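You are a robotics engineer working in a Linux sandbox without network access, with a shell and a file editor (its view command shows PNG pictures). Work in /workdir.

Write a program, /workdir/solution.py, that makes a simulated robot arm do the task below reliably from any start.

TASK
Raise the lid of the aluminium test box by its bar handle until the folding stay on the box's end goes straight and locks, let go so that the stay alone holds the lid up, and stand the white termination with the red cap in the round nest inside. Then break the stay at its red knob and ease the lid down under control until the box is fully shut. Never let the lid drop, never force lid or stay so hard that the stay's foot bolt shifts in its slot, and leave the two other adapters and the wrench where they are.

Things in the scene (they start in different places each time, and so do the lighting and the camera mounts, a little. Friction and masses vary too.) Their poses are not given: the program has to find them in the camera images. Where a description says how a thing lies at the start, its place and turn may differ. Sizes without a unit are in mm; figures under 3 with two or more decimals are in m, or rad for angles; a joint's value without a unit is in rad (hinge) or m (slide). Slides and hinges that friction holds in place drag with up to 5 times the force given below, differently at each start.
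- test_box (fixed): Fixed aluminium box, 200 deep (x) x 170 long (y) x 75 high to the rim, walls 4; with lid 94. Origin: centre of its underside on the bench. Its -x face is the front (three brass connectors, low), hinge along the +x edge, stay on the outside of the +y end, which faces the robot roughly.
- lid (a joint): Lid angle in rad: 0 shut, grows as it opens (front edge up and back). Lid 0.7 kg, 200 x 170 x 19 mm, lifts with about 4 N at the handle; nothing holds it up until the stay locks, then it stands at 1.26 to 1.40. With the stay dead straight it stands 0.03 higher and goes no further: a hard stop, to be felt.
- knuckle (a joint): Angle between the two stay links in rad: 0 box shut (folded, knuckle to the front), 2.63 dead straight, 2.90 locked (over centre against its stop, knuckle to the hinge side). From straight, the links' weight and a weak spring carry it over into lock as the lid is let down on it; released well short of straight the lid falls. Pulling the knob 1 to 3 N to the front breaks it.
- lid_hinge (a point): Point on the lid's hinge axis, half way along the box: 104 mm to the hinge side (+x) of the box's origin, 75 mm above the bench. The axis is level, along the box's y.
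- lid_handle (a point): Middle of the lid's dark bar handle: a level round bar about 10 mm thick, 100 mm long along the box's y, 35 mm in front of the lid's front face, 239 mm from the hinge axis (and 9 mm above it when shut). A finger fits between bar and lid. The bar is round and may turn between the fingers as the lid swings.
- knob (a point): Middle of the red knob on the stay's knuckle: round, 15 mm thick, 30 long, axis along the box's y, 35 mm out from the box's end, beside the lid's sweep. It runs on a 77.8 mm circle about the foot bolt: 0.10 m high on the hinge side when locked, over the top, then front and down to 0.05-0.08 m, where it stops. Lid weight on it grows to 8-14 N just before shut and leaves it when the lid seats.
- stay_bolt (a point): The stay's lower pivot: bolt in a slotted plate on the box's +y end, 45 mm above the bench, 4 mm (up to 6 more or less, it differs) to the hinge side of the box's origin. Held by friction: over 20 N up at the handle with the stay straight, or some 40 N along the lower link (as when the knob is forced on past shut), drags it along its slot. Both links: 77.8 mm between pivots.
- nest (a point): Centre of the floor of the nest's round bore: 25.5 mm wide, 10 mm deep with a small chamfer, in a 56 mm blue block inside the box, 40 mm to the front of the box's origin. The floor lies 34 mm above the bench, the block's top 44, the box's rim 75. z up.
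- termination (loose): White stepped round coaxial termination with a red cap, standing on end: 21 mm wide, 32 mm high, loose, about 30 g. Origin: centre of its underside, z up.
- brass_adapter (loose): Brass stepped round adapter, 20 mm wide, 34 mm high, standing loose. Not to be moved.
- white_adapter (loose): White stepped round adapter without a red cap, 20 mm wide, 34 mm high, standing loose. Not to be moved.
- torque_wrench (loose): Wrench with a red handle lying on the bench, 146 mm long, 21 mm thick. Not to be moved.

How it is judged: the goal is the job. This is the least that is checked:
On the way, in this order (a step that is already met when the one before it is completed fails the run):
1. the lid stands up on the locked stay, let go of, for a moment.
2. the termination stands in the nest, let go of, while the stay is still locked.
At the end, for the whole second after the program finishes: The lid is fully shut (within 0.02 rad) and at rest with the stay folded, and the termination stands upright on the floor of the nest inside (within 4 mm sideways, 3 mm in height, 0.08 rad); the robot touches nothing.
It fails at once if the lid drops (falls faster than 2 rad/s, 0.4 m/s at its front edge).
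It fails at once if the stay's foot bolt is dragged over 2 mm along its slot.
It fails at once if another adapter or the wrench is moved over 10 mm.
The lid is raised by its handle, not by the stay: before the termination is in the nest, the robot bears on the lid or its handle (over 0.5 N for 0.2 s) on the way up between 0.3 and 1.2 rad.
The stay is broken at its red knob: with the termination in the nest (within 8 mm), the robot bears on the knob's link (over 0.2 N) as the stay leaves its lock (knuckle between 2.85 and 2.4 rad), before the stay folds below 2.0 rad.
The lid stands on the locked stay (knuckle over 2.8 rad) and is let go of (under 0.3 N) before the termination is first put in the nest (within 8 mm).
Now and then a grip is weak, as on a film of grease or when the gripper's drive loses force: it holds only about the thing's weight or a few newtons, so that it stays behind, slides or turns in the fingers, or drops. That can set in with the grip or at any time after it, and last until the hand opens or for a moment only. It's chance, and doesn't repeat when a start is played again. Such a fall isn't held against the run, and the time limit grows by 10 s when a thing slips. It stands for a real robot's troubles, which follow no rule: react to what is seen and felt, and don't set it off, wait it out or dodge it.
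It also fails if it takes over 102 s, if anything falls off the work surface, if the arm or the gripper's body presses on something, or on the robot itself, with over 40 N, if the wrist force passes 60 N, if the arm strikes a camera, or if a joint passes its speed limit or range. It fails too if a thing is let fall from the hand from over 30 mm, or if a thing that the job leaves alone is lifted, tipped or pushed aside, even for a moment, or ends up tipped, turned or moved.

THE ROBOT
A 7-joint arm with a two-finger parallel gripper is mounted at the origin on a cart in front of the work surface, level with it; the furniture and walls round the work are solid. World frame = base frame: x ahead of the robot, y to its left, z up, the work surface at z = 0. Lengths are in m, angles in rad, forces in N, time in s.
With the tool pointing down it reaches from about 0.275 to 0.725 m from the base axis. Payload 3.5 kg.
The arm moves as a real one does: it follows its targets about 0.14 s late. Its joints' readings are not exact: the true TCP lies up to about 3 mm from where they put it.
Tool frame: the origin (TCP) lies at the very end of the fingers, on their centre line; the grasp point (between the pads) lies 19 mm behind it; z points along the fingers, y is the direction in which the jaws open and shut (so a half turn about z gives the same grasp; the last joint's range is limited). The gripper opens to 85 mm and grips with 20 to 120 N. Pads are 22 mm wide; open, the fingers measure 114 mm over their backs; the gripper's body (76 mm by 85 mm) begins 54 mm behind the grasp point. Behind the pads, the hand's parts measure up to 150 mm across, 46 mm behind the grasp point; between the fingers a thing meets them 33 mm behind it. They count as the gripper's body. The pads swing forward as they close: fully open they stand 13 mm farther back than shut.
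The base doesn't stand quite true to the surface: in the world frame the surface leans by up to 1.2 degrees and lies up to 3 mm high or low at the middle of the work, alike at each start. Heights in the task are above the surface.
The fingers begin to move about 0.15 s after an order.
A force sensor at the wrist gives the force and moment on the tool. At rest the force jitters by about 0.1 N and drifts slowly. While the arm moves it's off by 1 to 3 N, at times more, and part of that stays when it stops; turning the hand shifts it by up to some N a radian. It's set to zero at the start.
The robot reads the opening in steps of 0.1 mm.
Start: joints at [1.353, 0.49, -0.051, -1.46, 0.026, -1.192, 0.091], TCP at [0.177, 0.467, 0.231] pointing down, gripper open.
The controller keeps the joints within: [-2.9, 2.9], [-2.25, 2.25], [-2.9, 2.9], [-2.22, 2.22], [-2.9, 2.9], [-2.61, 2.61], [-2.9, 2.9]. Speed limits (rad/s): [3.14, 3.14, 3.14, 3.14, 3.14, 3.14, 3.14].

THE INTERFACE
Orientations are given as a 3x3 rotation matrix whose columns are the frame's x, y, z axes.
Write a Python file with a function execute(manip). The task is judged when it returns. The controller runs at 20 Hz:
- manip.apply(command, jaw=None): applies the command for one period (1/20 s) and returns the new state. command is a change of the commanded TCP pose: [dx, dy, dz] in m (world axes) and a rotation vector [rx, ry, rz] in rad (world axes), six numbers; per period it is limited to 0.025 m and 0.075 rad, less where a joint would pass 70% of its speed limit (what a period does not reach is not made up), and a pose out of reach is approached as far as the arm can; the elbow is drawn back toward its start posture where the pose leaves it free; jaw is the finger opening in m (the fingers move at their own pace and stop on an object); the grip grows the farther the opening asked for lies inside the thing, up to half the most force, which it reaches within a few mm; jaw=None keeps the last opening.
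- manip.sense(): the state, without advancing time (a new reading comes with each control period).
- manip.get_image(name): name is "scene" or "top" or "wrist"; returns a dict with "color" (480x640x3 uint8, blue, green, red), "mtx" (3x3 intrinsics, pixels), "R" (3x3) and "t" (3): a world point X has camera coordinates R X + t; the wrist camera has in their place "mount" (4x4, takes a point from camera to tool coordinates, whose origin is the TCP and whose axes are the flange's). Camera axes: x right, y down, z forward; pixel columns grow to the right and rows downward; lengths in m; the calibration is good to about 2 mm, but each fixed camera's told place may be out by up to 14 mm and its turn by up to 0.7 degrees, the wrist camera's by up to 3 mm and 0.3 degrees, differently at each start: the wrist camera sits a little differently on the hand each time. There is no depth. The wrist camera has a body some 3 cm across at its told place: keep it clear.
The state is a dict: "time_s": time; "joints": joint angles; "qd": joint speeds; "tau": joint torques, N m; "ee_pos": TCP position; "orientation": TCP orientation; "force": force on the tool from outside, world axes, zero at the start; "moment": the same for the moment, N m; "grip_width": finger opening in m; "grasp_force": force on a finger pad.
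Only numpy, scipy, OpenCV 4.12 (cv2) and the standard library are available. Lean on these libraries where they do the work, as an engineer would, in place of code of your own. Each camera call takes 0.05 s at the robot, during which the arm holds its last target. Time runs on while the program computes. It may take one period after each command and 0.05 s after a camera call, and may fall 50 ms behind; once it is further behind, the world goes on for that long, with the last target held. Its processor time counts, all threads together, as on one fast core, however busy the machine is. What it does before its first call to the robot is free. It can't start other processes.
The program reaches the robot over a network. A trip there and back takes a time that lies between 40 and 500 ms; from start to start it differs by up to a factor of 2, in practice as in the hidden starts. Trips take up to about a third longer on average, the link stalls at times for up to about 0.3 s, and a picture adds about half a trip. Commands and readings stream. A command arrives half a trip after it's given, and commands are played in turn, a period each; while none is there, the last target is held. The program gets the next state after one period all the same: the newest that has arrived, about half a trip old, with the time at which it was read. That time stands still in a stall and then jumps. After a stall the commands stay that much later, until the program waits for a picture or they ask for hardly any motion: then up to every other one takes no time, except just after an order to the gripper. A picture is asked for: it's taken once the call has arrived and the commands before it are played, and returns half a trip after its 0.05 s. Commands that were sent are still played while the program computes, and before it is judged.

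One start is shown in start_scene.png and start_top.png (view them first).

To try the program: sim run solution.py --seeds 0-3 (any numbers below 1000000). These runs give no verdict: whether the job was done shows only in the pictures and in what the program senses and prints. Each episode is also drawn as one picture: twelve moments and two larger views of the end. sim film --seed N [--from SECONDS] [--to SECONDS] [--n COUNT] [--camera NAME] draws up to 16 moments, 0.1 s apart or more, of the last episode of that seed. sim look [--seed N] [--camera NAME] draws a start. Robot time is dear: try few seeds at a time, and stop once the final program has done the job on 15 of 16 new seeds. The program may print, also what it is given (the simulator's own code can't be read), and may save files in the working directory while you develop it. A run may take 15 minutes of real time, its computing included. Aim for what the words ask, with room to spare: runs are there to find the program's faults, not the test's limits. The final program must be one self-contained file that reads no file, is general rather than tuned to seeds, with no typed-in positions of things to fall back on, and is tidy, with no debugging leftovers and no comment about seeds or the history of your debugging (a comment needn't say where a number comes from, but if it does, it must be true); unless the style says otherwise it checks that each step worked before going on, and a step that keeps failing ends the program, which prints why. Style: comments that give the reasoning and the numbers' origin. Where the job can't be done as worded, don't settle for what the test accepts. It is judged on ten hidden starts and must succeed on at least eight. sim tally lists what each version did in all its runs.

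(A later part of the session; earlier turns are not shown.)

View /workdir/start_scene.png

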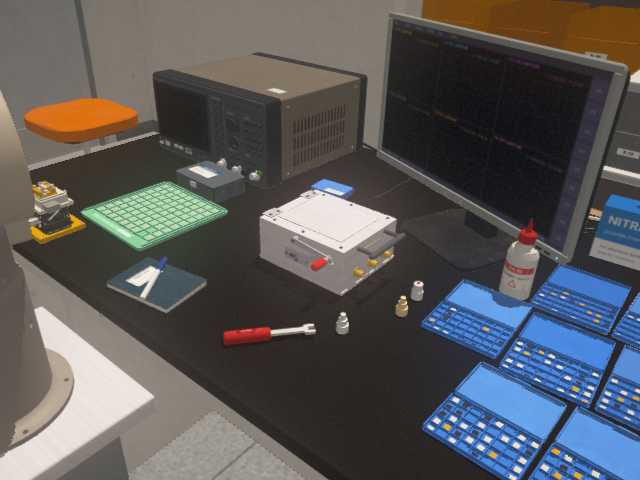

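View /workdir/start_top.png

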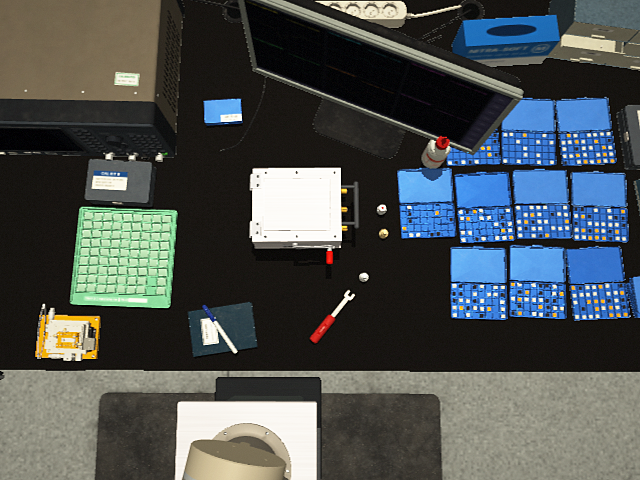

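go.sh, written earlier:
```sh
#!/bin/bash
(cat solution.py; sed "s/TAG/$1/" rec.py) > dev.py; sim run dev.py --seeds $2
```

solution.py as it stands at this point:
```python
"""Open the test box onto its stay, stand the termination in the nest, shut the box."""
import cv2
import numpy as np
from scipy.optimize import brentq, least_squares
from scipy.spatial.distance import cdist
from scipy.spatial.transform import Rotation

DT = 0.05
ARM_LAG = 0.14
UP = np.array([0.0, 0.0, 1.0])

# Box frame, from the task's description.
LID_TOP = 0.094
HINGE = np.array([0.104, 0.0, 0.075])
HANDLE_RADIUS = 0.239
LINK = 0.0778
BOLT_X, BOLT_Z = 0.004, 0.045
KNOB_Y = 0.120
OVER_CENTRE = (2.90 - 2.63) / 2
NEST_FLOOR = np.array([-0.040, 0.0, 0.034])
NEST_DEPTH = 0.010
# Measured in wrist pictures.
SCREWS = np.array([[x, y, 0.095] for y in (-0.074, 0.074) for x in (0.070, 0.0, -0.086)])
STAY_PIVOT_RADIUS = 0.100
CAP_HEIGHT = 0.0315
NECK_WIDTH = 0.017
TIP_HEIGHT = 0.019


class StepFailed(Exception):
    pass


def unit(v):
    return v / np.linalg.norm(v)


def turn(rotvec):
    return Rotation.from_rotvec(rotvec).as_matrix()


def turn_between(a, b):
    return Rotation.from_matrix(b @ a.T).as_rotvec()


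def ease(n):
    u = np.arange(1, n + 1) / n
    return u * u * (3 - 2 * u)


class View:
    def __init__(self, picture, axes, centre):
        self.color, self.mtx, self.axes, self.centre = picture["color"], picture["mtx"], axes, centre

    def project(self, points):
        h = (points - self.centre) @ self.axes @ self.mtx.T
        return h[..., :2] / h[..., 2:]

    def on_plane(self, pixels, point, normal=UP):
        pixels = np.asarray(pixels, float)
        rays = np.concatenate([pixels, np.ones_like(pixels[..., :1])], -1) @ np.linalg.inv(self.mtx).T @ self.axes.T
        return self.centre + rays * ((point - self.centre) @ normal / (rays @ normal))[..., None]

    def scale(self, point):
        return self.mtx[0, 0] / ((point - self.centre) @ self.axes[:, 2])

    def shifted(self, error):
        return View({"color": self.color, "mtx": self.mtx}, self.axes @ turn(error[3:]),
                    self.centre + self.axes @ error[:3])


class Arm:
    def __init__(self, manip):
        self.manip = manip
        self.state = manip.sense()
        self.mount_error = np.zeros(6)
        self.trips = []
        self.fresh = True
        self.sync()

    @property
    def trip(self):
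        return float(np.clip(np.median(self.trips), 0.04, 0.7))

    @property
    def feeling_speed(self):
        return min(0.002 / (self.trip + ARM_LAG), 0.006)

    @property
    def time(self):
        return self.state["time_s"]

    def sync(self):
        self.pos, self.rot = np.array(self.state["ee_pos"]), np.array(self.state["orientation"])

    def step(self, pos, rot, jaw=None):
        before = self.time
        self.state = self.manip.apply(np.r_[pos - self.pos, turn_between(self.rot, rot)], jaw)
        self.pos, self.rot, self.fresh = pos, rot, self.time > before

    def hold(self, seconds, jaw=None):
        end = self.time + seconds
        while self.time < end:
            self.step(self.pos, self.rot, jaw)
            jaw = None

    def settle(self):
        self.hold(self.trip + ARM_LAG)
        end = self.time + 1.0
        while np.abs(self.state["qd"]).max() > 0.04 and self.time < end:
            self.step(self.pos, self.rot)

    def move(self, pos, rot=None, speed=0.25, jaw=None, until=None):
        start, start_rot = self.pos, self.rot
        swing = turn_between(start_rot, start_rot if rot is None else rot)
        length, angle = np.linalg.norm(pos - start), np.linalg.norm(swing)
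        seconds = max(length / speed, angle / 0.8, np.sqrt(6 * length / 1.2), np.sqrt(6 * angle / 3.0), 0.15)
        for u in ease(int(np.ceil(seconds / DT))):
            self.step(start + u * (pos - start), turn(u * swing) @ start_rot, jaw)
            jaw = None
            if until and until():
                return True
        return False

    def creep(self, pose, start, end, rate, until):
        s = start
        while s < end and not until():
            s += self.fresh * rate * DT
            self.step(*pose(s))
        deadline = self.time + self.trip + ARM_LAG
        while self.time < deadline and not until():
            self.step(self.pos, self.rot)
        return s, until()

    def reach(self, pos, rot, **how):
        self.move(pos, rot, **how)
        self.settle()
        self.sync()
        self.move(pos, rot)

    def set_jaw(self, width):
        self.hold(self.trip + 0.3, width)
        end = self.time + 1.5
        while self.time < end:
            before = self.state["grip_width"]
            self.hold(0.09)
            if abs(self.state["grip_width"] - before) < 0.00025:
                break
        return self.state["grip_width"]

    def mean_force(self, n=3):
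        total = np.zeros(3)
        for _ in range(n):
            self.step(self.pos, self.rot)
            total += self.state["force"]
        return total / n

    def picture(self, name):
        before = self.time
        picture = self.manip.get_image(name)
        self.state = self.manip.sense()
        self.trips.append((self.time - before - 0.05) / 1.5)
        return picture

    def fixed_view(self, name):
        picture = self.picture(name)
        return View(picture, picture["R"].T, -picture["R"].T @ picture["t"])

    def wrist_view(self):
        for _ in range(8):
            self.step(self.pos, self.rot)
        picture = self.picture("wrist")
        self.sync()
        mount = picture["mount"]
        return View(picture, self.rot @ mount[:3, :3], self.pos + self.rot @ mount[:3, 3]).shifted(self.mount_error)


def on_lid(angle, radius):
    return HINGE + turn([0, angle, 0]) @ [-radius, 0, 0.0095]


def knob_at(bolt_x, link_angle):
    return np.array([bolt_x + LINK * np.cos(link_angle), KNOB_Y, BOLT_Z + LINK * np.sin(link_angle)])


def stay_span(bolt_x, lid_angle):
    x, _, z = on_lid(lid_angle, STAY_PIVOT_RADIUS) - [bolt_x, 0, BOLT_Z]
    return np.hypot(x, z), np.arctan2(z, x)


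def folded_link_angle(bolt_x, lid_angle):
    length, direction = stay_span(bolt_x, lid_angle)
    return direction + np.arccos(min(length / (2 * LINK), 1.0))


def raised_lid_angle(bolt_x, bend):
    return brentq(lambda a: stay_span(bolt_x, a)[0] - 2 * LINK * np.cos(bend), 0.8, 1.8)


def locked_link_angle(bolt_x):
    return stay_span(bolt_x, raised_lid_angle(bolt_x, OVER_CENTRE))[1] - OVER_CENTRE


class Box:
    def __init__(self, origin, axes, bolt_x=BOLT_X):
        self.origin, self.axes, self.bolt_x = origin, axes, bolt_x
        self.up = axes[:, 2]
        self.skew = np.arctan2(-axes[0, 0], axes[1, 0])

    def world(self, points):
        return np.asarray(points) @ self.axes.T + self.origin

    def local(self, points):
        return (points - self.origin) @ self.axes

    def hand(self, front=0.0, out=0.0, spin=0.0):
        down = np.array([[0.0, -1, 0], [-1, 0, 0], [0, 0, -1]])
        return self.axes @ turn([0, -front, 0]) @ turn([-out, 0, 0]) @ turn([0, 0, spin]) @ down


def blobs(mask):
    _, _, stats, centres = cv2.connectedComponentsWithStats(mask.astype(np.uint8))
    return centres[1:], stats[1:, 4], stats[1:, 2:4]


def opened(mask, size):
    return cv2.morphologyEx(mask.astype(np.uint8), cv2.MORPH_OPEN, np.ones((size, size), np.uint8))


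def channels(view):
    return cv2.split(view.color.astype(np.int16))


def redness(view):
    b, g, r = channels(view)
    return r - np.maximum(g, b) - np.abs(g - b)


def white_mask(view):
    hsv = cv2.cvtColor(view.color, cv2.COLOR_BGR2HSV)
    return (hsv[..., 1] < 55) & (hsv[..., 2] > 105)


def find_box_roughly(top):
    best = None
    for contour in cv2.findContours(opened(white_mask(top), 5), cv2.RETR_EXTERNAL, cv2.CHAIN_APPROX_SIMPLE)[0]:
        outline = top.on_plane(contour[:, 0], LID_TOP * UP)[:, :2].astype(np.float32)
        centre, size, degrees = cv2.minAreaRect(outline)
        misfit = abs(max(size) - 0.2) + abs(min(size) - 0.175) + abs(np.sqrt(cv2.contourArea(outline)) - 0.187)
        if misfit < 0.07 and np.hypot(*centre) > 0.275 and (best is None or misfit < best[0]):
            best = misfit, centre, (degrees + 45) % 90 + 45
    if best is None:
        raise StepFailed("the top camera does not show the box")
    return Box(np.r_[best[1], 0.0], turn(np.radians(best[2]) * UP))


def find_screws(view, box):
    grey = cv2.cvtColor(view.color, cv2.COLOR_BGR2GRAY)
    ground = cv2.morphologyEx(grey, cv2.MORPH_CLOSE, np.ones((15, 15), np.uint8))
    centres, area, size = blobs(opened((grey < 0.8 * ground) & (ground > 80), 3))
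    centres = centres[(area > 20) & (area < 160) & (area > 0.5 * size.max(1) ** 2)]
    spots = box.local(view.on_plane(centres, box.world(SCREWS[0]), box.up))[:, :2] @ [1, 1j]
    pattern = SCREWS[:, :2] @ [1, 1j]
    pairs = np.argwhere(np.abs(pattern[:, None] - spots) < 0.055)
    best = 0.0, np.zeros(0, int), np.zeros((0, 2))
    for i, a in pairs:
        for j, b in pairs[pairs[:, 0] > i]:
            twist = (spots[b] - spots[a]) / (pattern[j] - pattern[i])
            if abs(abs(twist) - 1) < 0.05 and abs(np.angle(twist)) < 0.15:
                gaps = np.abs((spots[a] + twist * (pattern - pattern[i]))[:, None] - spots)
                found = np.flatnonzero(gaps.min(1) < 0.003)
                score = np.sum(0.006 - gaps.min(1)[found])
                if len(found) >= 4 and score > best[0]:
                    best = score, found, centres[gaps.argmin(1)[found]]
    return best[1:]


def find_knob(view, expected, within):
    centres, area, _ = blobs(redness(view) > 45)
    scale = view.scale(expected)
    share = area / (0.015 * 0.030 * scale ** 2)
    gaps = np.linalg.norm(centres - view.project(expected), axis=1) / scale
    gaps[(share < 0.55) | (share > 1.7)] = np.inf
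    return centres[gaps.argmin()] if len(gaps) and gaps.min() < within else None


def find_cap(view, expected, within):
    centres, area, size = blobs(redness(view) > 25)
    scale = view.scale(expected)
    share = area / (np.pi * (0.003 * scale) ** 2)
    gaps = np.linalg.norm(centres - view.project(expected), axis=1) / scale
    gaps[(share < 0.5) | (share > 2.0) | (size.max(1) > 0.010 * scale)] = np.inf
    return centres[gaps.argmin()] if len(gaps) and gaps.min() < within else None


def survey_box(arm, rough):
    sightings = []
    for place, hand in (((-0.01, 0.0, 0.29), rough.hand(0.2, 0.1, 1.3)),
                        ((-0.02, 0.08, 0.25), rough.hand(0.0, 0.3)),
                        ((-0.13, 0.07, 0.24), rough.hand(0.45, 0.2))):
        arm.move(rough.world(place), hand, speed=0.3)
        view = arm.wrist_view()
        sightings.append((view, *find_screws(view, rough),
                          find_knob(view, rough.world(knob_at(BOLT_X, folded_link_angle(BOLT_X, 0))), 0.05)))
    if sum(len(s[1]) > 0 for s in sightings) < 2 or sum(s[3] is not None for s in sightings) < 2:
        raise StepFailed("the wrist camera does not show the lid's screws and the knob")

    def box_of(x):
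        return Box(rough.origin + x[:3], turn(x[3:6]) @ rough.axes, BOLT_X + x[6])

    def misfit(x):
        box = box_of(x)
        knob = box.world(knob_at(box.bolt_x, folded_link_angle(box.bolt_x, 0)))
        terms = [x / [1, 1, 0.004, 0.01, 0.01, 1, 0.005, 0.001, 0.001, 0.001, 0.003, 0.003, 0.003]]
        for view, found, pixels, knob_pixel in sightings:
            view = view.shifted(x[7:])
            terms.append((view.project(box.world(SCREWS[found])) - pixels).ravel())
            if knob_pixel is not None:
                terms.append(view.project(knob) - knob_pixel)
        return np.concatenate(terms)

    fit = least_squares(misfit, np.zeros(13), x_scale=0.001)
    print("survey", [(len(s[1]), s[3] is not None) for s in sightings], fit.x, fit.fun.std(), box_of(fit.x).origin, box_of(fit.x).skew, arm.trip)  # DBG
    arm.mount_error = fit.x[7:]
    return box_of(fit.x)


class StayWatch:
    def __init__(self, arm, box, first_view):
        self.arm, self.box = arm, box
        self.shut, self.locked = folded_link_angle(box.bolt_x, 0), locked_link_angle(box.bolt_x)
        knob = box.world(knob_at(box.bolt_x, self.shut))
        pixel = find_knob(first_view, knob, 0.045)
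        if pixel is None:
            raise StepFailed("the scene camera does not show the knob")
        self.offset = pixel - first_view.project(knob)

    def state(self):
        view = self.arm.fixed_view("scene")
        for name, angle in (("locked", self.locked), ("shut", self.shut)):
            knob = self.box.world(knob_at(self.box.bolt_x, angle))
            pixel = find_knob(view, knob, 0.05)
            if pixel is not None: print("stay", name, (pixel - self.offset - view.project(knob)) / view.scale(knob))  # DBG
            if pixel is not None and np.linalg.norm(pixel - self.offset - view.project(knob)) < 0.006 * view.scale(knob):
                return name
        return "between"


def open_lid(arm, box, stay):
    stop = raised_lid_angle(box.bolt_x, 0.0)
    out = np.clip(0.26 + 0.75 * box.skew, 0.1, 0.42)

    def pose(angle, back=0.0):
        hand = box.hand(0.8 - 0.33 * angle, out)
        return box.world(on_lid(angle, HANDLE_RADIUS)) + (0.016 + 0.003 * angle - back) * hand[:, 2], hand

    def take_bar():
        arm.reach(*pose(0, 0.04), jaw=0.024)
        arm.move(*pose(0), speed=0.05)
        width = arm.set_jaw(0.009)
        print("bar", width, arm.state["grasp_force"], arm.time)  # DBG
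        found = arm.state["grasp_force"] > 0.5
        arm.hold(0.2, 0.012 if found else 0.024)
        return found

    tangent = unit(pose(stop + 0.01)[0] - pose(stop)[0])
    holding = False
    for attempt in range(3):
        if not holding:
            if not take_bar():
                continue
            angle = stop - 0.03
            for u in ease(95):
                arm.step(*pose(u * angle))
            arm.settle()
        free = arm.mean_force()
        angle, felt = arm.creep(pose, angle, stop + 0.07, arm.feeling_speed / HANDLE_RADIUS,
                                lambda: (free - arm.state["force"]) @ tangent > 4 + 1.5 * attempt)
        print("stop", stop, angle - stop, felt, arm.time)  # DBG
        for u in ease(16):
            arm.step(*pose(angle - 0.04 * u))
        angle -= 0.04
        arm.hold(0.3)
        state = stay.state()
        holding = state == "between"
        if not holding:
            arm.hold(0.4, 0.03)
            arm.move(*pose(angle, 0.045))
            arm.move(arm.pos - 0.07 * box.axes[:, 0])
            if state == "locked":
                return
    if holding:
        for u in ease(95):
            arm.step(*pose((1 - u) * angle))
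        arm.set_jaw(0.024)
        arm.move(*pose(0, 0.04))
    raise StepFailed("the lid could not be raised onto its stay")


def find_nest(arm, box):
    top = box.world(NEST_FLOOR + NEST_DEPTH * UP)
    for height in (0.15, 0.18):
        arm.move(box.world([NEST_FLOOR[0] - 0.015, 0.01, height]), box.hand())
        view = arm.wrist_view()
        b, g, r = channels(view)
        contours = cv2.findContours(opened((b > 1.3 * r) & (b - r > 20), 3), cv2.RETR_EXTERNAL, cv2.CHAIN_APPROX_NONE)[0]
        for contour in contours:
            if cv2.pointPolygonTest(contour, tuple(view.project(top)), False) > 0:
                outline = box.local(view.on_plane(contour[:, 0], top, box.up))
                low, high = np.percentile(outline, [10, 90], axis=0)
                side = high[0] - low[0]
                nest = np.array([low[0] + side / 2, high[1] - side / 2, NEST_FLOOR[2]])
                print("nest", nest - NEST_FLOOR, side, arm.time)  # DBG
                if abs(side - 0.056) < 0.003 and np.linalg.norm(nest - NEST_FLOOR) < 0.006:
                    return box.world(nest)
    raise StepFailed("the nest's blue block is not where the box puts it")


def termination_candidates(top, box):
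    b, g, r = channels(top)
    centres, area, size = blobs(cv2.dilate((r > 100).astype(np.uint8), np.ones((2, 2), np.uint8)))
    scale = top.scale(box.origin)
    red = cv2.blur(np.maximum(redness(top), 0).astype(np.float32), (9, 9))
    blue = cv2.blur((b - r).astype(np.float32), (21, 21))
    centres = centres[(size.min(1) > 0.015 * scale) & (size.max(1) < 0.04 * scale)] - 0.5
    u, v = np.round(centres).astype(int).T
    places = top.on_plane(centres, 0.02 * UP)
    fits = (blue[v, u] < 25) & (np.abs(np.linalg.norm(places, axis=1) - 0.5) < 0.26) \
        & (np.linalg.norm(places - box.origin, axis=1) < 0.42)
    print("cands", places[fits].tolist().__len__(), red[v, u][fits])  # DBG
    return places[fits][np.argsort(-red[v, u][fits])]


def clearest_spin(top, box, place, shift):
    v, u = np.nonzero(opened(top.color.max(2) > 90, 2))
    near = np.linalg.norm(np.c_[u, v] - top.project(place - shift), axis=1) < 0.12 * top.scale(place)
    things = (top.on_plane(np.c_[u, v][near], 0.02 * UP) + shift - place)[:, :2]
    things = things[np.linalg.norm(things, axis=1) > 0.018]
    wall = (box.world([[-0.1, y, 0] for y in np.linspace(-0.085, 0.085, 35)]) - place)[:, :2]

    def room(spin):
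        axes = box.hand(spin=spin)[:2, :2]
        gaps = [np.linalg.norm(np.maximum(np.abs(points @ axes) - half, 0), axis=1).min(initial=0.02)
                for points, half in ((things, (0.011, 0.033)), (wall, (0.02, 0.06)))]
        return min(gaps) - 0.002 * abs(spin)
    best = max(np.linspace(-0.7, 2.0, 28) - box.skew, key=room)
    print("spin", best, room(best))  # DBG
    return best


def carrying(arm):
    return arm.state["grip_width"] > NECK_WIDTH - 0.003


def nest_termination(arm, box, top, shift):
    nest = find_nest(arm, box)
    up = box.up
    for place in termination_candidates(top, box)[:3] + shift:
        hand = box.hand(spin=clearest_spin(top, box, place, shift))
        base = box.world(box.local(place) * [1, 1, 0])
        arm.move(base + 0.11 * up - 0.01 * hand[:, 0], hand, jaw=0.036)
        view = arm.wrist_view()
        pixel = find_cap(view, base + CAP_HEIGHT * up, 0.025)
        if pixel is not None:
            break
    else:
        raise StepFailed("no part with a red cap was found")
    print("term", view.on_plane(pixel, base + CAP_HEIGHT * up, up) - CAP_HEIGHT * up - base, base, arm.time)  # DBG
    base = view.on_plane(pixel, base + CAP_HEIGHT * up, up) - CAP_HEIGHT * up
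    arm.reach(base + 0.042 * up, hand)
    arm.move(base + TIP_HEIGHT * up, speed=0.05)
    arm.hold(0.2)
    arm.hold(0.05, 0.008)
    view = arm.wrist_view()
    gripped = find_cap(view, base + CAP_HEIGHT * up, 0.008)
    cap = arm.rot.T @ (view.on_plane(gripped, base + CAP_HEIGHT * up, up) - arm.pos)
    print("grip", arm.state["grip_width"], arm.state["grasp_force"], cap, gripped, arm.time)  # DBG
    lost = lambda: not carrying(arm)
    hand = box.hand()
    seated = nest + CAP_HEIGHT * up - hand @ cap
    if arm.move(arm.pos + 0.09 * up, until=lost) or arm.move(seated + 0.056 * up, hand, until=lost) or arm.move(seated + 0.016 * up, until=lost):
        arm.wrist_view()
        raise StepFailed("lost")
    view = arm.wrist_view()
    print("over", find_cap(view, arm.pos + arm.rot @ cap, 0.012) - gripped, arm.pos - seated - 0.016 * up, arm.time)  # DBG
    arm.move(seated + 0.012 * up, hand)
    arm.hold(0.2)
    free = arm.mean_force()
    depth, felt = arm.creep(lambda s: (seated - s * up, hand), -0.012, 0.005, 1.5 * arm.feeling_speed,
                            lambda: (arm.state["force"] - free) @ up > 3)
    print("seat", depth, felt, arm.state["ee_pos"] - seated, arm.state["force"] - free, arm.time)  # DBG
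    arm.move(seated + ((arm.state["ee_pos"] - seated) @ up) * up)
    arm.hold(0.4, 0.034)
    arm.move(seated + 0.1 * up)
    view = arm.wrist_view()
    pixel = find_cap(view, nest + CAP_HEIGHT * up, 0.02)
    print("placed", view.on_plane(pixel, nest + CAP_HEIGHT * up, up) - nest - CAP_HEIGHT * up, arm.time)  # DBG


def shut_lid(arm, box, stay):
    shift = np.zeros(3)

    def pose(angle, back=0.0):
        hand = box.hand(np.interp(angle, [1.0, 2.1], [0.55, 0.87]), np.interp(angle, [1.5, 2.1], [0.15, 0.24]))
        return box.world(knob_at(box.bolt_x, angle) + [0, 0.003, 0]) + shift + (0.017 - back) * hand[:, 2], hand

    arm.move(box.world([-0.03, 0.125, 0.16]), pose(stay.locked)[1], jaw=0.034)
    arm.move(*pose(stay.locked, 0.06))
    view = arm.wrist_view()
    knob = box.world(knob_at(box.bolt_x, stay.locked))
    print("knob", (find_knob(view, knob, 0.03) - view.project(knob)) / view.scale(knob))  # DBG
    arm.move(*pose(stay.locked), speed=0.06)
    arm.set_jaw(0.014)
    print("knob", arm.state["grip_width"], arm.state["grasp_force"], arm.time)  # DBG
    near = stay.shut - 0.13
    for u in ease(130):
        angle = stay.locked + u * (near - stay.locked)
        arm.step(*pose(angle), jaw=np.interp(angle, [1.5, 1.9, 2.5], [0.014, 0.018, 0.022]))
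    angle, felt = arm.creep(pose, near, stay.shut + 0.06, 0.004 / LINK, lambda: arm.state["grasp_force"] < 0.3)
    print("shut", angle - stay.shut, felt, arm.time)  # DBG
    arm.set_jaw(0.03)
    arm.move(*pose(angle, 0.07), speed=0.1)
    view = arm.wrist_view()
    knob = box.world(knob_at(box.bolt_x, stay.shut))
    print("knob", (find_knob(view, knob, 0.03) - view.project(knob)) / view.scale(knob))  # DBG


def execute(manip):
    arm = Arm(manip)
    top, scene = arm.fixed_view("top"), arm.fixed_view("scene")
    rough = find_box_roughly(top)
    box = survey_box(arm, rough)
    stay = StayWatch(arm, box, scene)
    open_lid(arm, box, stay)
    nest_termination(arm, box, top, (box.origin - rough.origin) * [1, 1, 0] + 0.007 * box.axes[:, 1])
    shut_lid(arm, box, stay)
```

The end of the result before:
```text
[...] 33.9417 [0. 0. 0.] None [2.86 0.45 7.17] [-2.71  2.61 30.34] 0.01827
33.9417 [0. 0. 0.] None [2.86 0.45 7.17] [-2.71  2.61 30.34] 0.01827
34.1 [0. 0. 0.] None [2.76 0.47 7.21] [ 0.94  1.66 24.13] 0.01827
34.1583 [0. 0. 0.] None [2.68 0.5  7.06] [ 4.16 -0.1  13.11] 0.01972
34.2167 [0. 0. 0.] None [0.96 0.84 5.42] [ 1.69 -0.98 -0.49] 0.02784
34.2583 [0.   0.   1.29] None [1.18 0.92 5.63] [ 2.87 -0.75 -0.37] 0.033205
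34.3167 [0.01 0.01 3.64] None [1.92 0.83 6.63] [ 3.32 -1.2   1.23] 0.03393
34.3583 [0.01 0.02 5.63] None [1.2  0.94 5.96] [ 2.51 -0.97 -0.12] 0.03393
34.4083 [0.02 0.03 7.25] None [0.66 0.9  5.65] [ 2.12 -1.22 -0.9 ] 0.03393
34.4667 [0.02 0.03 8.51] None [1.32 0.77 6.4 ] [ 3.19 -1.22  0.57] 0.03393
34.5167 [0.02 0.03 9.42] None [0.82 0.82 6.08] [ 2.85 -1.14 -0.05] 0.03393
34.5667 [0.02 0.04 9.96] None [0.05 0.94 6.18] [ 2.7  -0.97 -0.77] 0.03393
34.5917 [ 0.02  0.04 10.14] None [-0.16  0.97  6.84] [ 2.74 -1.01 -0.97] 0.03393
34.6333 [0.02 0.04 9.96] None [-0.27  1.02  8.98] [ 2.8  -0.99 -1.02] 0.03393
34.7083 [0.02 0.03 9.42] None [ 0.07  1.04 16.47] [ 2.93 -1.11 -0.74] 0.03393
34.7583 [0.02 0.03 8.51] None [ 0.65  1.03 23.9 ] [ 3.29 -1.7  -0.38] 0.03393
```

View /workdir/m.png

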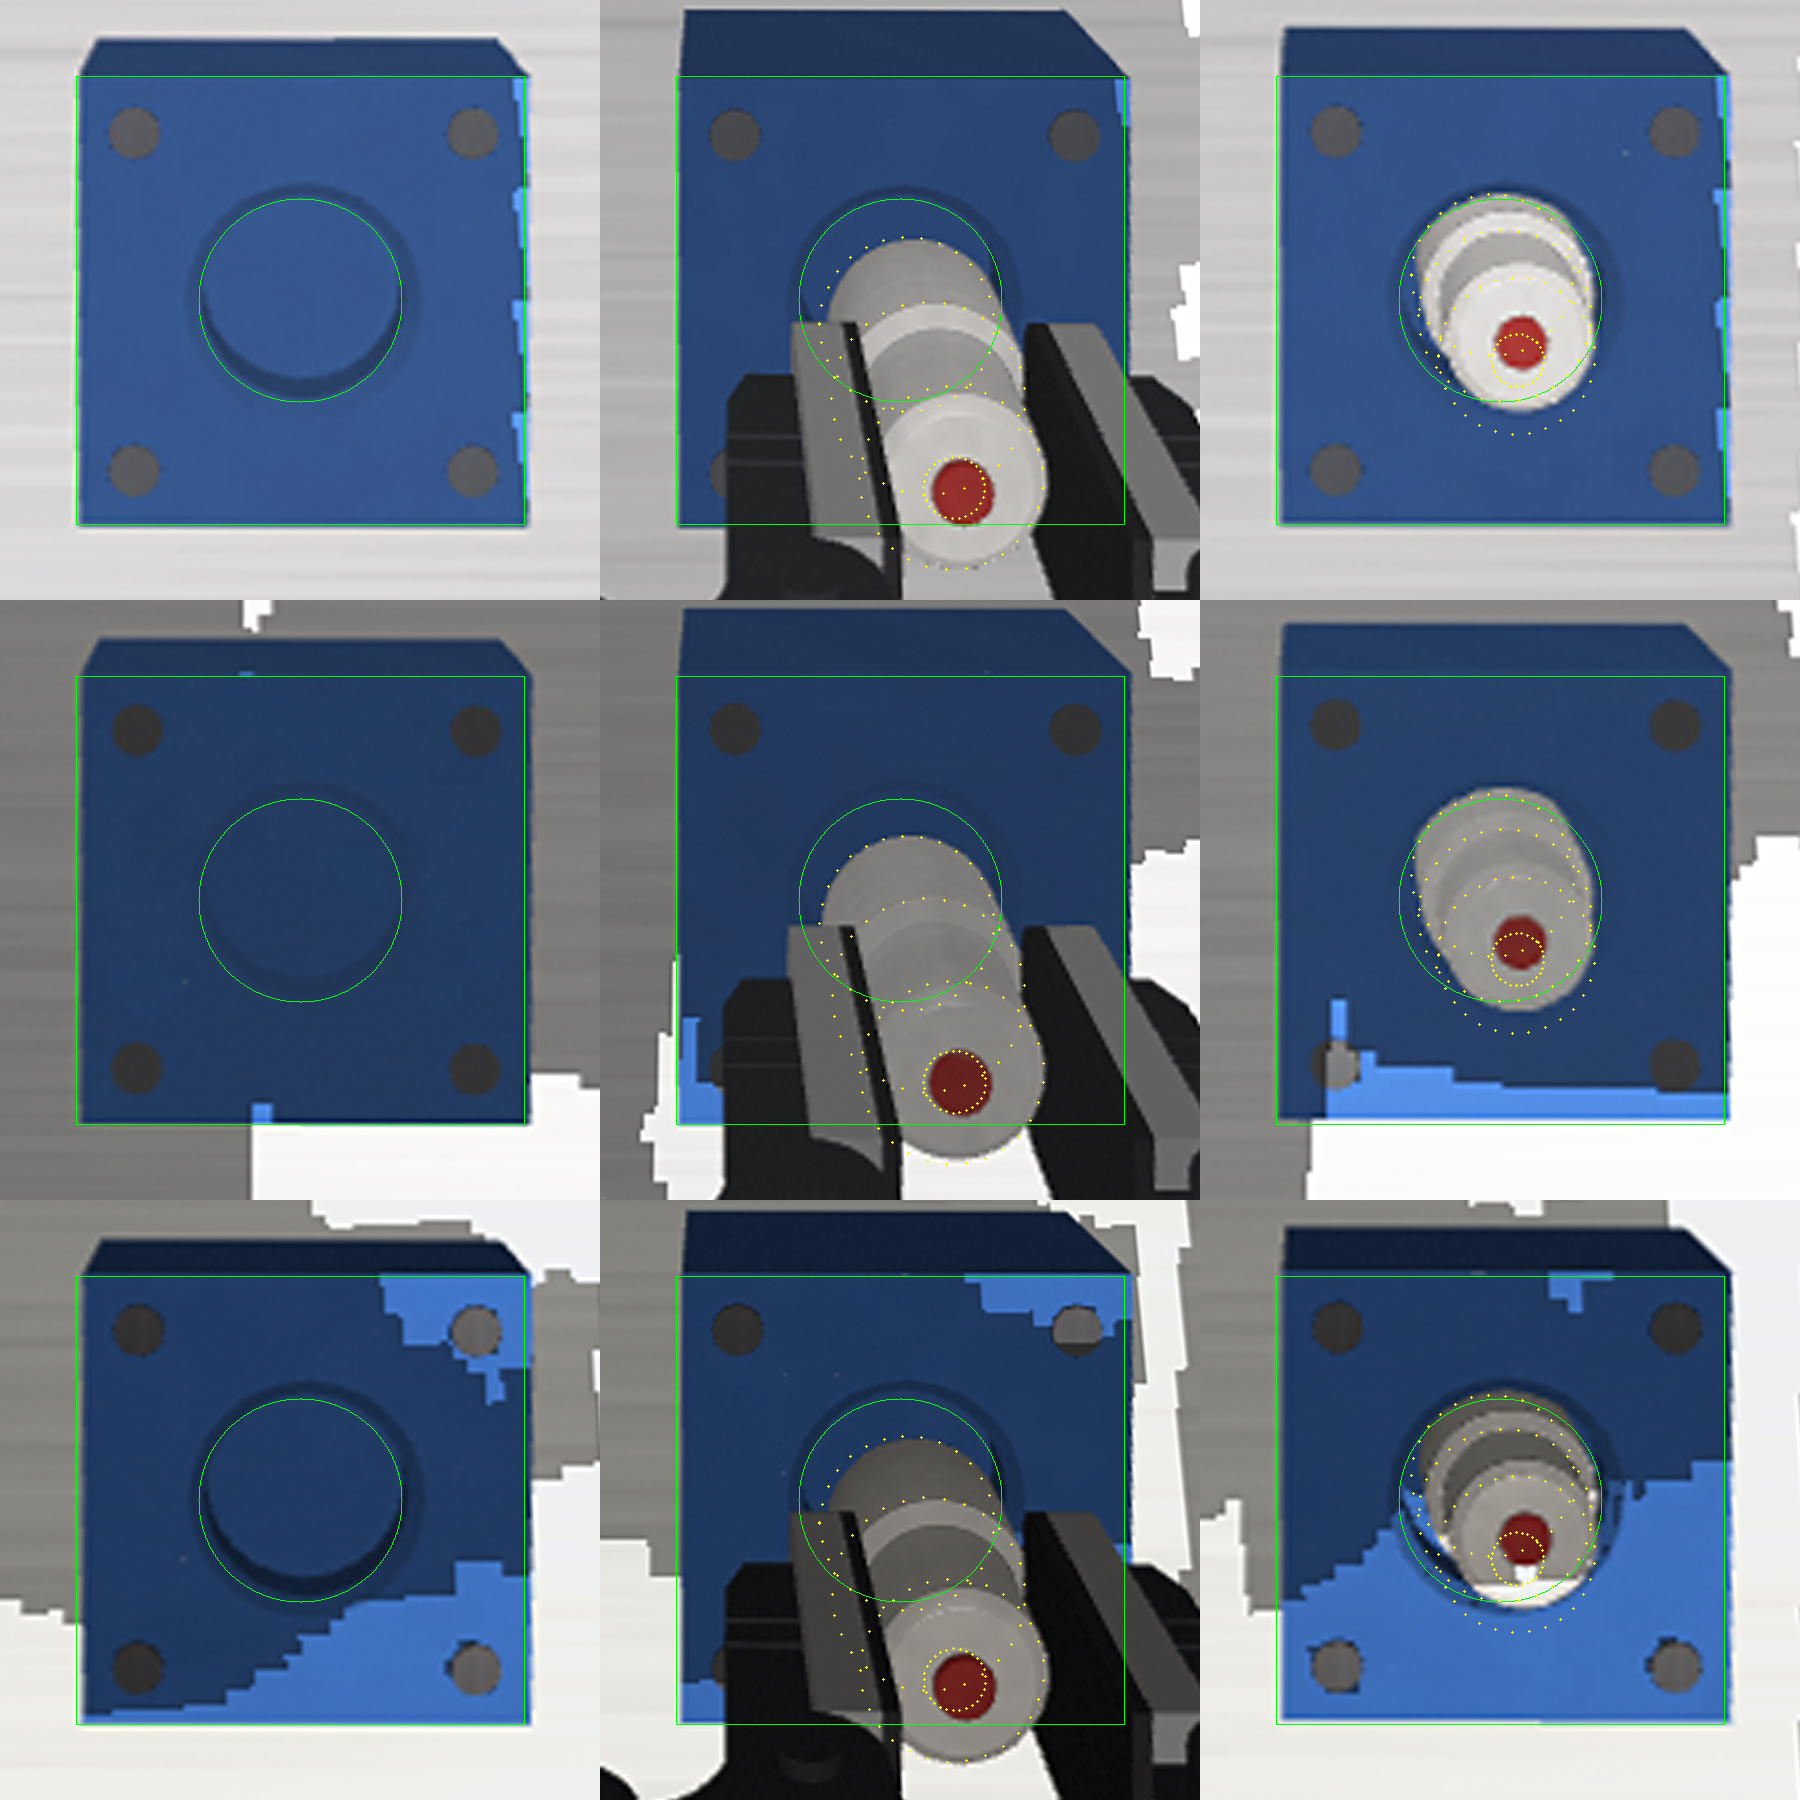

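```bash
cd /workdir; python3 - <<'E'
s=open('solution.py').read()
s=s.replace("NECK_WIDTH = 0.017\nTIP_HEIGHT = 0.019","NECK_WIDTH = 0.018\nTIP_HEIGHT = 0.0185\nBLOCK_SIDE = 0.056\nRIM = 0.075\nSPINS = np.linspace(-2.0, 0.6, 27)")
a,b=s.index('def find_cap('),s.index('def survey_box')
s=s[:a]+'''def find_cap(view, expected, within):
    centres, area, size = blobs(redness(view) > 25)
    scale = view.scale(expected)
    share = area / (np.pi * (0.003 * scale) ** 2)
    gaps = np.linalg.norm(centres - view.project(expected), axis=1) / scale
    gaps[(share < 0.5) | (share > 2.0) | (size.max(1) > 0.010 * scale)] = np.inf
    return view.on_plane(centres[gaps.argmin()], expected) if len(gaps) and gaps.min() < within else None


'''+s[b:]
s=s[:s.index('def find_nest')]+'''def find_nest(arm, box, hand):
    top = box.world(NEST_FLOOR + NEST_DEPTH * UP)
    for height in (0.105, 0.135):
        arm.move(top + height * box.up - 0.01 * box.axes[:, 0] - 0.01 * hand[:, 0], hand, jaw=0.036)
        view = arm.wrist_view()
        b, _, r = channels(view)
        blue = opened((b > 1.3 * r) & (b - r > 20), 3)
        for contour in cv2.findContours(blue, cv2.RETR_EXTERNAL, cv2.CHAIN_APPROX_NONE)[0]:
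            if cv2.pointPolygonTest(contour, tuple(view.project(top)), False) > 0:
                low, high = np.percentile(box.local(view.on_plane(contour[:, 0], top, box.up)), [8, 92], axis=0)
                centre = np.where(box.local(view.centre) < NEST_FLOOR, high - BLOCK_SIDE / 2, low + BLOCK_SIDE / 2)
                centre[2] = NEST_FLOOR[2]
                print("nest", centre - NEST_FLOOR, arm.time)  # DBG
                if np.linalg.norm(centre - NEST_FLOOR) < 0.006:
                    return box.world(centre)
    raise StepFailed("the nest's blue block is not where the box puts it")


def small_parts(top, box):
    b, _, r = channels(top)
    centres, _, size = blobs(cv2.morphologyEx((r > 100).astype(np.uint8), cv2.MORPH_CLOSE, np.ones((3, 3), np.uint8)))
    scale = top.scale(box.origin)
    centres = centres[(size.min(1) > 0.013 * scale) & (size.max(1) < 0.04 * scale)]
    u, v = np.round(centres).astype(int).T
    red = cv2.blur(np.maximum(redness(top), 0).astype(np.float32), (9, 9))[v, u]
    blue = cv2.blur((b - r).astype(np.float32), (21, 21))[v, u]
    caps = top.on_plane(centres, box.world(0.02 * UP), box.up) + (CAP_HEIGHT - 0.02) * box.up
    fits = (blue < 25) & (np.linalg.norm(caps, axis=1) < 0.76) & (np.linalg.norm(caps - box.origin, axis=1) < 0.45)
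    return caps[fits][np.argsort(-red[fits])]


def clearest_spin(top, box, cap, first_place):
    v, u = np.nonzero(opened(top.color.max(2) > 90, 2))
    near = np.linalg.norm(np.c_[u, v] - top.project(cap), axis=1) < 0.08 * top.scale(cap)
    things = top.on_plane(np.c_[u, v][near], box.world(0.02 * UP), box.up)
    things = things[np.linalg.norm((things - first_place)[:, :2], axis=1) > 0.02]
    things = things[np.any(np.abs(box.local(things))[:, :2] > (0.115, 0.1), axis=1)]
    run = np.linspace(-1, 1, 41)
    walls = box.world(np.array([p for s in run for p in ((s, 1, 0), (s, -1, 0), (1, s, 0), (-1, s, 0))]) * (0.1, 0.085, 0))

    def room(spin):
        axes = box.hand(spin=spin)[:2, :2]
        gaps = [np.max(np.abs((points - cap)[:, :2] @ axes) - half, axis=1).min(initial=0.015)
                for points, half in ((things, (0.011, 0.033)), (walls, (0.02, 0.055)))]
        return min(gaps) - 0.002 * abs(spin)
    best = max(SPINS, key=room)
    print("spin", best, room(best))  # DBG
    return best


def rise(arm, box, height=0.125):
    arm.move(arm.pos + max(height - box.local(arm.pos)[2], 0) * box.up)


def look_at_cap(arm, box, cap, hand):
    rise(arm, box)
    arm.move(box.world(np.r_[box.local(cap)[:2], 0.12]) - 0.01 * hand[:, 0], hand, jaw=0.036)
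    return find_cap(arm.wrist_view(), cap, 0.025)


def search_cap(arm, box, near):
    rise(arm, box)
    near = box.local(near)
    sightings = []
    for dx, dy in ((0.03, 0.0), (-0.05, 0.06), (-0.05, -0.02), (0.03, 0.09)):
        arm.move(box.world([min(near[0] + dx, NEST_FLOOR[0]), near[1] + dy, 0.17]), box.hand(), jaw=0.036)
        view = arm.wrist_view()
        centres, area, size = blobs(redness(view) > 25)
        centres = centres[(area > 12) & (size.max(1) < 18)]
        for other, spots in sightings:
            for pair in ((a, b) for a in centres for b in spots):
                point = cv2.triangulatePoints(view.matrix, other.matrix, *pair)[:, 0]
                point = point[:3] / point[3]
                if np.linalg.norm(view.project(point) - pair[0]) < 2 and 0 < box.local(point)[2] < 0.085:
                    print("found", box.local(point), arm.time)  # DBG
                    return point
        sightings.append((view, centres))
    raise StepFailed("the termination slipped from the fingers and its cap is nowhere to be seen")


def holds_firmly(arm):
    return arm.state["grasp_force"] > 20 and not hand_empty(arm)


def hand_empty(arm):
    return arm.state["grip_width"] < NECK_WIDTH - 0.004


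def pick_up(arm, box, cap, hand):
    grip = cap - (CAP_HEIGHT - TIP_HEIGHT) * box.up
    arm.reach(grip + 0.025 * box.up, hand)
    arm.move(grip, speed=0.05)
    arm.hold(0.2)
    arm.hold(0.1, 0.008)
    cap = find_cap(arm.wrist_view(), cap, 0.008)
    print("grip", arm.state["grip_width"], arm.state["grasp_force"], arm.time)  # DBG
    if cap is not None and holds_firmly(arm):
        held = arm.rot.T @ (cap - arm.pos)
        if not arm.move(box.world(np.r_[box.local(grip)[:2], RIM + TIP_HEIGHT + 0.014]), until=lambda: not holds_firmly(arm)):
            return held
        if not hand_empty(arm):
            arm.move(grip + 0.012 * box.up, speed=0.08, until=lambda: hand_empty(arm))
    arm.hold(0.4, 0.036)
    return None


def set_in_nest(arm, box, nest, held, hand):
    up = box.up
    seated = nest + CAP_HEIGHT * up - hand @ held
    if arm.move(seated + ((arm.pos - seated) @ up) * up, hand, until=lambda: hand_empty(arm)) \\
            or arm.move(seated + 0.022 * up, until=lambda: hand_empty(arm)):
        return
    view = arm.wrist_view()
    expected = arm.pos + arm.rot @ held
    cap = find_cap(view, expected, 0.012)
    if hand_empty(arm):
        return
    slid = 0.0
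    if cap is not None:
        per_metre = (view.on_plane(view.project(expected - 0.005 * up), expected) - expected) / 0.005
        slid = np.clip((cap - expected) @ per_metre / (per_metre @ per_metre), 0, 0.011)
    seated = seated + slid * up
    arm.move(seated + 0.012 * up, hand)
    arm.hold(arm.trip + ARM_LAG)
    free = arm.mean_force()

    def lower(start, end, speed, force):
        return arm.creep(lambda s: (seated - s * up, hand), start, end, speed,
                         lambda: (arm.state["force"] - free) @ up > force or hand_empty(arm))

    depth, felt = lower(-0.012, -0.0012, arm.feeling_speed, 3.0)
    if not felt:
        depth, felt = lower(depth, 0.003, arm.feeling_speed / 4, 1.5)
    print("seat", slid, depth, felt, arm.state["ee_pos"] - seated, arm.state["force"] - free, arm.time)  # DBG
    arm.step(seated + ((arm.state["ee_pos"] - seated) @ up + 0.0002) * up, hand)
    arm.hold(0.25)
    arm.hold(0.4, 0.034)


def stands_in_nest(arm, box, nest):
    rise(arm, box, 0.14)
    expected = nest + CAP_HEIGHT * box.up
    cap = find_cap(arm.wrist_view(), expected, 0.01)
    if cap is not None: print("placed", cap - expected, arm.time)  # DBG
    return cap is not None and np.linalg.norm(cap - expected) < 0.0032


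def nest_termination(arm, box, top):
    for place in small_parts(top, box)[:3]:
        hand = box.hand(spin=clearest_spin(top, box, place, place))
        nest = find_nest(arm, box, hand)
        cap = look_at_cap(arm, box, place, hand)
        if cap is not None:
            break
    else:
        raise StepFailed("none of the small parts has a red cap")
    for _ in range(4):
        held = pick_up(arm, box, cap, hand)
        if held is None:
            print("weak grip on the termination: gripping again")
            cap = look_at_cap(arm, box, cap, hand)
            if cap is not None:
                continue
        else:
            set_in_nest(arm, box, nest, held, hand)
            if stands_in_nest(arm, box, nest):
                return
        print("the termination slipped: looking for it")
        cap = search_cap(arm, box, arm.pos)
        if box.local(cap)[2] < CAP_HEIGHT - 0.006:
            raise StepFailed("the termination fell on its side")
        hand = box.hand(spin=clearest_spin(top, box, cap, place))
        nest = find_nest(arm, box, hand)
        cap = look_at_cap(arm, box, cap, hand)
        if cap is None:
            break
    raise StepFailed("the termination could not be stood in the nest")


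def shut_lid(arm, box, stay):
    def pose(angle, back=0.0):
        hand = box.hand(np.interp(angle, [1.0, 2.1], [0.55, 0.87]), np.interp(angle, [1.5, 2.1], [0.15, 0.24]))
        return box.world(knob_at(box.bolt_x, angle) + [0, 0.003, 0]) + (0.017 - back) * hand[:, 2], hand

    def knob_is_at(angle, within):
        view, knob = arm.wrist_view(), box.world(knob_at(box.bolt_x, angle))
        print("knob", (find_knob(view, knob, 0.3) - view.project(knob)) / view.scale(knob))  # DBG
        return find_knob(view, knob, within) is not None

    arm.move(box.world([-0.03, 0.125, 0.16]), pose(stay.locked)[1], jaw=0.034)
    for _ in range(3):
        arm.move(*pose(stay.locked, 0.06))
        if not knob_is_at(stay.locked, 0.006):
            raise StepFailed("the knob is not where the locked stay puts it")
        arm.move(*pose(stay.locked), speed=0.06)
        arm.set_jaw(0.014)
        print("knob", arm.state["grip_width"], arm.state["grasp_force"], arm.time)  # DBG
        if arm.state["grasp_force"] > 8:
            break
        arm.set_jaw(0.034)
    else:
        raise StepFailed("the fingers get no hold on the knob")
    near = stay.shut - 0.13
    for u in ease(130):
        angle = stay.locked + u * (near - stay.locked)
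        arm.step(*pose(angle), jaw=np.interp(angle, [1.5, 1.9, 2.5], [0.014, 0.018, 0.022]))
    angle, felt = arm.creep(pose, near, stay.shut + 0.06, 0.7 * arm.feeling_speed / LINK, lambda: arm.state["grasp_force"] < 0.3)
    print("shut", angle - stay.shut, felt, arm.time)  # DBG
    arm.set_jaw(0.028)
    arm.move(*pose(angle, 0.07), speed=0.1)
    if not knob_is_at(stay.shut, 0.005):
        raise StepFailed("the stay has not folded all the way")


def execute(manip):
    arm = Arm(manip)
    top, scene = arm.fixed_view("top"), arm.fixed_view("scene")
    box = survey_box(arm, find_box_roughly(top))
    knob = box.world(knob_at(box.bolt_x, folded_link_angle(box.bolt_x, 0)))
    top.centre = top.centre + knob - top.on_plane(find_knob(top, knob, 0.045), knob)
    stay = StayWatch(arm, box, scene)
    open_lid(arm, box, stay)
    nest_termination(arm, box, top)
    shut_lid(arm, box, stay)
'''
s=s.replace('''    def project(self''','''    @property
    def matrix(self):
        return self.mtx @ self.axes.T @ np.c_[np.eye(3), -self.centre]

    def project(self''')
s=s.replace('''fit.x, fit.fun.std(), box''','''fit.x[6], fit.fun.std(), box''')
open('solution.py','w').write(s)
E
./go.sh c 4,6-9
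```

```text
seed 4: ran (53.66 s, 0.06 s of it while the program computed)
  peaks (forces smoothed over 0.04 s; joint_speed as a share of its limit): {'wrist_N': 12.47, 'joint_speed': 0.57}
  printed:
    survey [(6, False), (6, True), (6, True)] 0.0010555997947292342 0.44745495101621036 [ 0.5622 -0.0073  0.0017] -0.16637288947833226 0.12226666666666641
    bar 0.00986 38.72242033481598 10.9917
    stop 1.3476337408826626 0.02899581589958511 True 18.775
    stay locked [ 0.0003 -0.0006]
    spin -0.7999999999999998 0.0134
    nest [-0.0012  0.001   0.    ] 23.65
    grip 0.01827 58.9405882358551 27.95
    seat 0.0 0.0013499999999999966 True [ 0.0002 -0.0001 -0.0007] [-0.468   0.2487  1.7463] 35.15
    placed [ 0.001  -0.0004  0.    ] 37.1917
    knob [-0.0005 -0.0012]
    knob 0.014355 17.204515635967255 41.7
    shut -0.019331619537275913 True 50.2417
    knob [ 0.0004 -0.0015]
    /workdir/d/c_3969.pkl
seed 6: ran (42.7 s, 0.05 s of it while the program computed)
  peaks (forces smoothed over 0.04 s; joint_speed as a share of its limit): {'wrist_N': 15.95, 'joint_speed': 0.47}
  printed:
    survey [(6, False), (6, True), (6, True)] 0.005469839020592373 0.6336994413391848 [0.5452 0.0347 0.0031] -0.05025295722257721 0.16106666666666658
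    bar 0.00986 37.871482372283936 11.1583
    stop 1.385537582007506 0.037782426778246725 True 19.5083
    stay locked [-0.0004  0.0004]
    spin 0.0 0.015
    nest [-0.001  -0.0003  0.    ] 24.1167
    grip 0.01827 59.32749152183533 28.825
    seat 0.0 -0.005100000000000002 True [ 0.0007 -0.0001  0.0072] [-1.0188 -0.0032  6.298 ] 33.8417
    the termination slipped: looking for it
    Traceback (most recent call last):
      File "/workdir/dev.py", line 644, in execute
        try:_execute(r)
            ~~~~~~~~^^^
      File "/workdir/dev.py", line 629, in execute
        nest_termination(arm, box, top)
        ~~~~~~~~~~~~~~~~^^^^^^^^^^^^^^^
      File "/workdir/dev.py", line 575, in nest_termination
        cap = search_cap(arm, box, arm.pos)
      File "/workdir/dev.py", line 484, in search_cap
        raise StepFailed("the termination slipped from the fingers and its cap is nowhere to be seen")
    program.StepFailed: the termination slipped from the fingers and its cap is nowhere to be seen
    
    /workdir/d/c_4209.pkl
seed 7: ran (53.53 s, 0.06 s of it while the program computed)
  peaks (forces smoothed over 0.04 s; joint_speed as a share of its limit): {'wrist_N': 15.4, 'joint_speed': 0.43}
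  printed:
    survey [(6, False), (6, True), (6, True)] -0.0029790939298460616 0.46761407519613957 [ 0.5515 -0.0879  0.0033] -0.10800476490136383 0.10553333333333359
    bar 0.00986 38.090770840644836 10.9167
    stop 1.3143246331449716 0.03527196652720055 True 19.0667
    stay locked [ 0.0012 -0.0019]
    spin 0.10000000000000009 0.013715209736814863
    nest [-0.0005 -0.0002  0.    ] 23.7
    grip 0.018125 59.06587600708008 28.0167
    seat 0.0 0.0013499999999999966 True [ 0.0001 -0.     -0.0009] [-0.319   0.0034  1.9967] 35.125
    placed [ 0.001  -0.0001  0.    ] 37.1833
    knob [-0.0005 -0.0008]
    knob 0.014355 17.09806814789772 41.1333
    shut -0.005835475578407134 True 49.9333
    knob [ 0.0011 -0.0008]
    /workdir/d/c_5344.pkl
seed 8: ran (56.11 s, 0.05 s of it while the program computed)
  peaks (forces smoothed over 0.04 s; joint_speed as a share of its limit): {'wrist_N': 9.72, 'joint_speed': 0.42}
  printed:
    survey [(6, False), (6, True), (6, True)] 0.004121363911629198 0.5606848123466526 [ 0.6229 -0.0275  0.003 ] 0.11004139573616462 0.17779999999999999
    bar 0.00986 38.250773549079895 11.775
    stop 1.3737788905520265 0.03401673640167746 True 19.975
    stay locked [-0.0011  0.0012]
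    spin 0.0 0.015
    nest [-0.0003 -0.      0.    ] 24.725
    grip 0.018125 59.06509459018707 29.4083
    seat 0.0 0.0015749999999999965 True [-0.0001 -0.0003 -0.0009] [-0.323  -0.0094  1.6811] 36.9417
    placed [ 0.001  -0.0002  0.    ] 39.175
    knob [0.0003 0.0001]
    knob 0.014355 17.157951593399048 43.3917
    shut -0.0031362467866333787 True 52.325
    knob [ 0.0016 -0.0004]
    /workdir/d/c_9235.pkl
seed 9: ran (57.18 s)
  peaks (forces smoothed over 0.04 s; joint_speed as a share of its limit): {'wrist_N': 12.23, 'joint_speed': 0.56}
  printed:
    survey [(5, False), (6, True), (6, True)] 0.0018433881168486395 0.5451024520986016 [ 0.5254 -0.0691  0.0034] 0.10916930155300444 0.1388666666666667
    bar 0.00986 38.38430464267731 11.1333
    stop 1.354278245063704 0.03903765690376981 True 20.1333
    stay locked [-0.0011 -0.0016]
    spin -1.5 0.012
    nest [0.0017 0.0001 0.    ] 25.525
    grip 0.01827 58.749632835388184 30.025
    seat 0.0 0.0023999999999999963 True [ 0.0002 -0.0004 -0.0014] [-0.1254  0.2277  1.5174] 37.9333
    placed [ 0.0012 -0.0017  0.    ] 40.0667
    knob [ 0.0005 -0.0003]
    knob 0.014355 16.437056958675385 45.0417
    shut -0.00853470437018089 True 53.8
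    knob [ 0.0023 -0.0002]
    /workdir/d/c_1125.pkl
seed 4 drawn, picture: /workdir/pics/film_12_4.png
seed 6 drawn, picture: /workdir/pics/film_12_6.png
seed 7 drawn, picture: /workdir/pics/film_12_7.png
seed 8 drawn, picture: /workdir/pics/film_12_8.png
seed 9 drawn, picture: /workdir/pics/film_12_9.png
5 run
```

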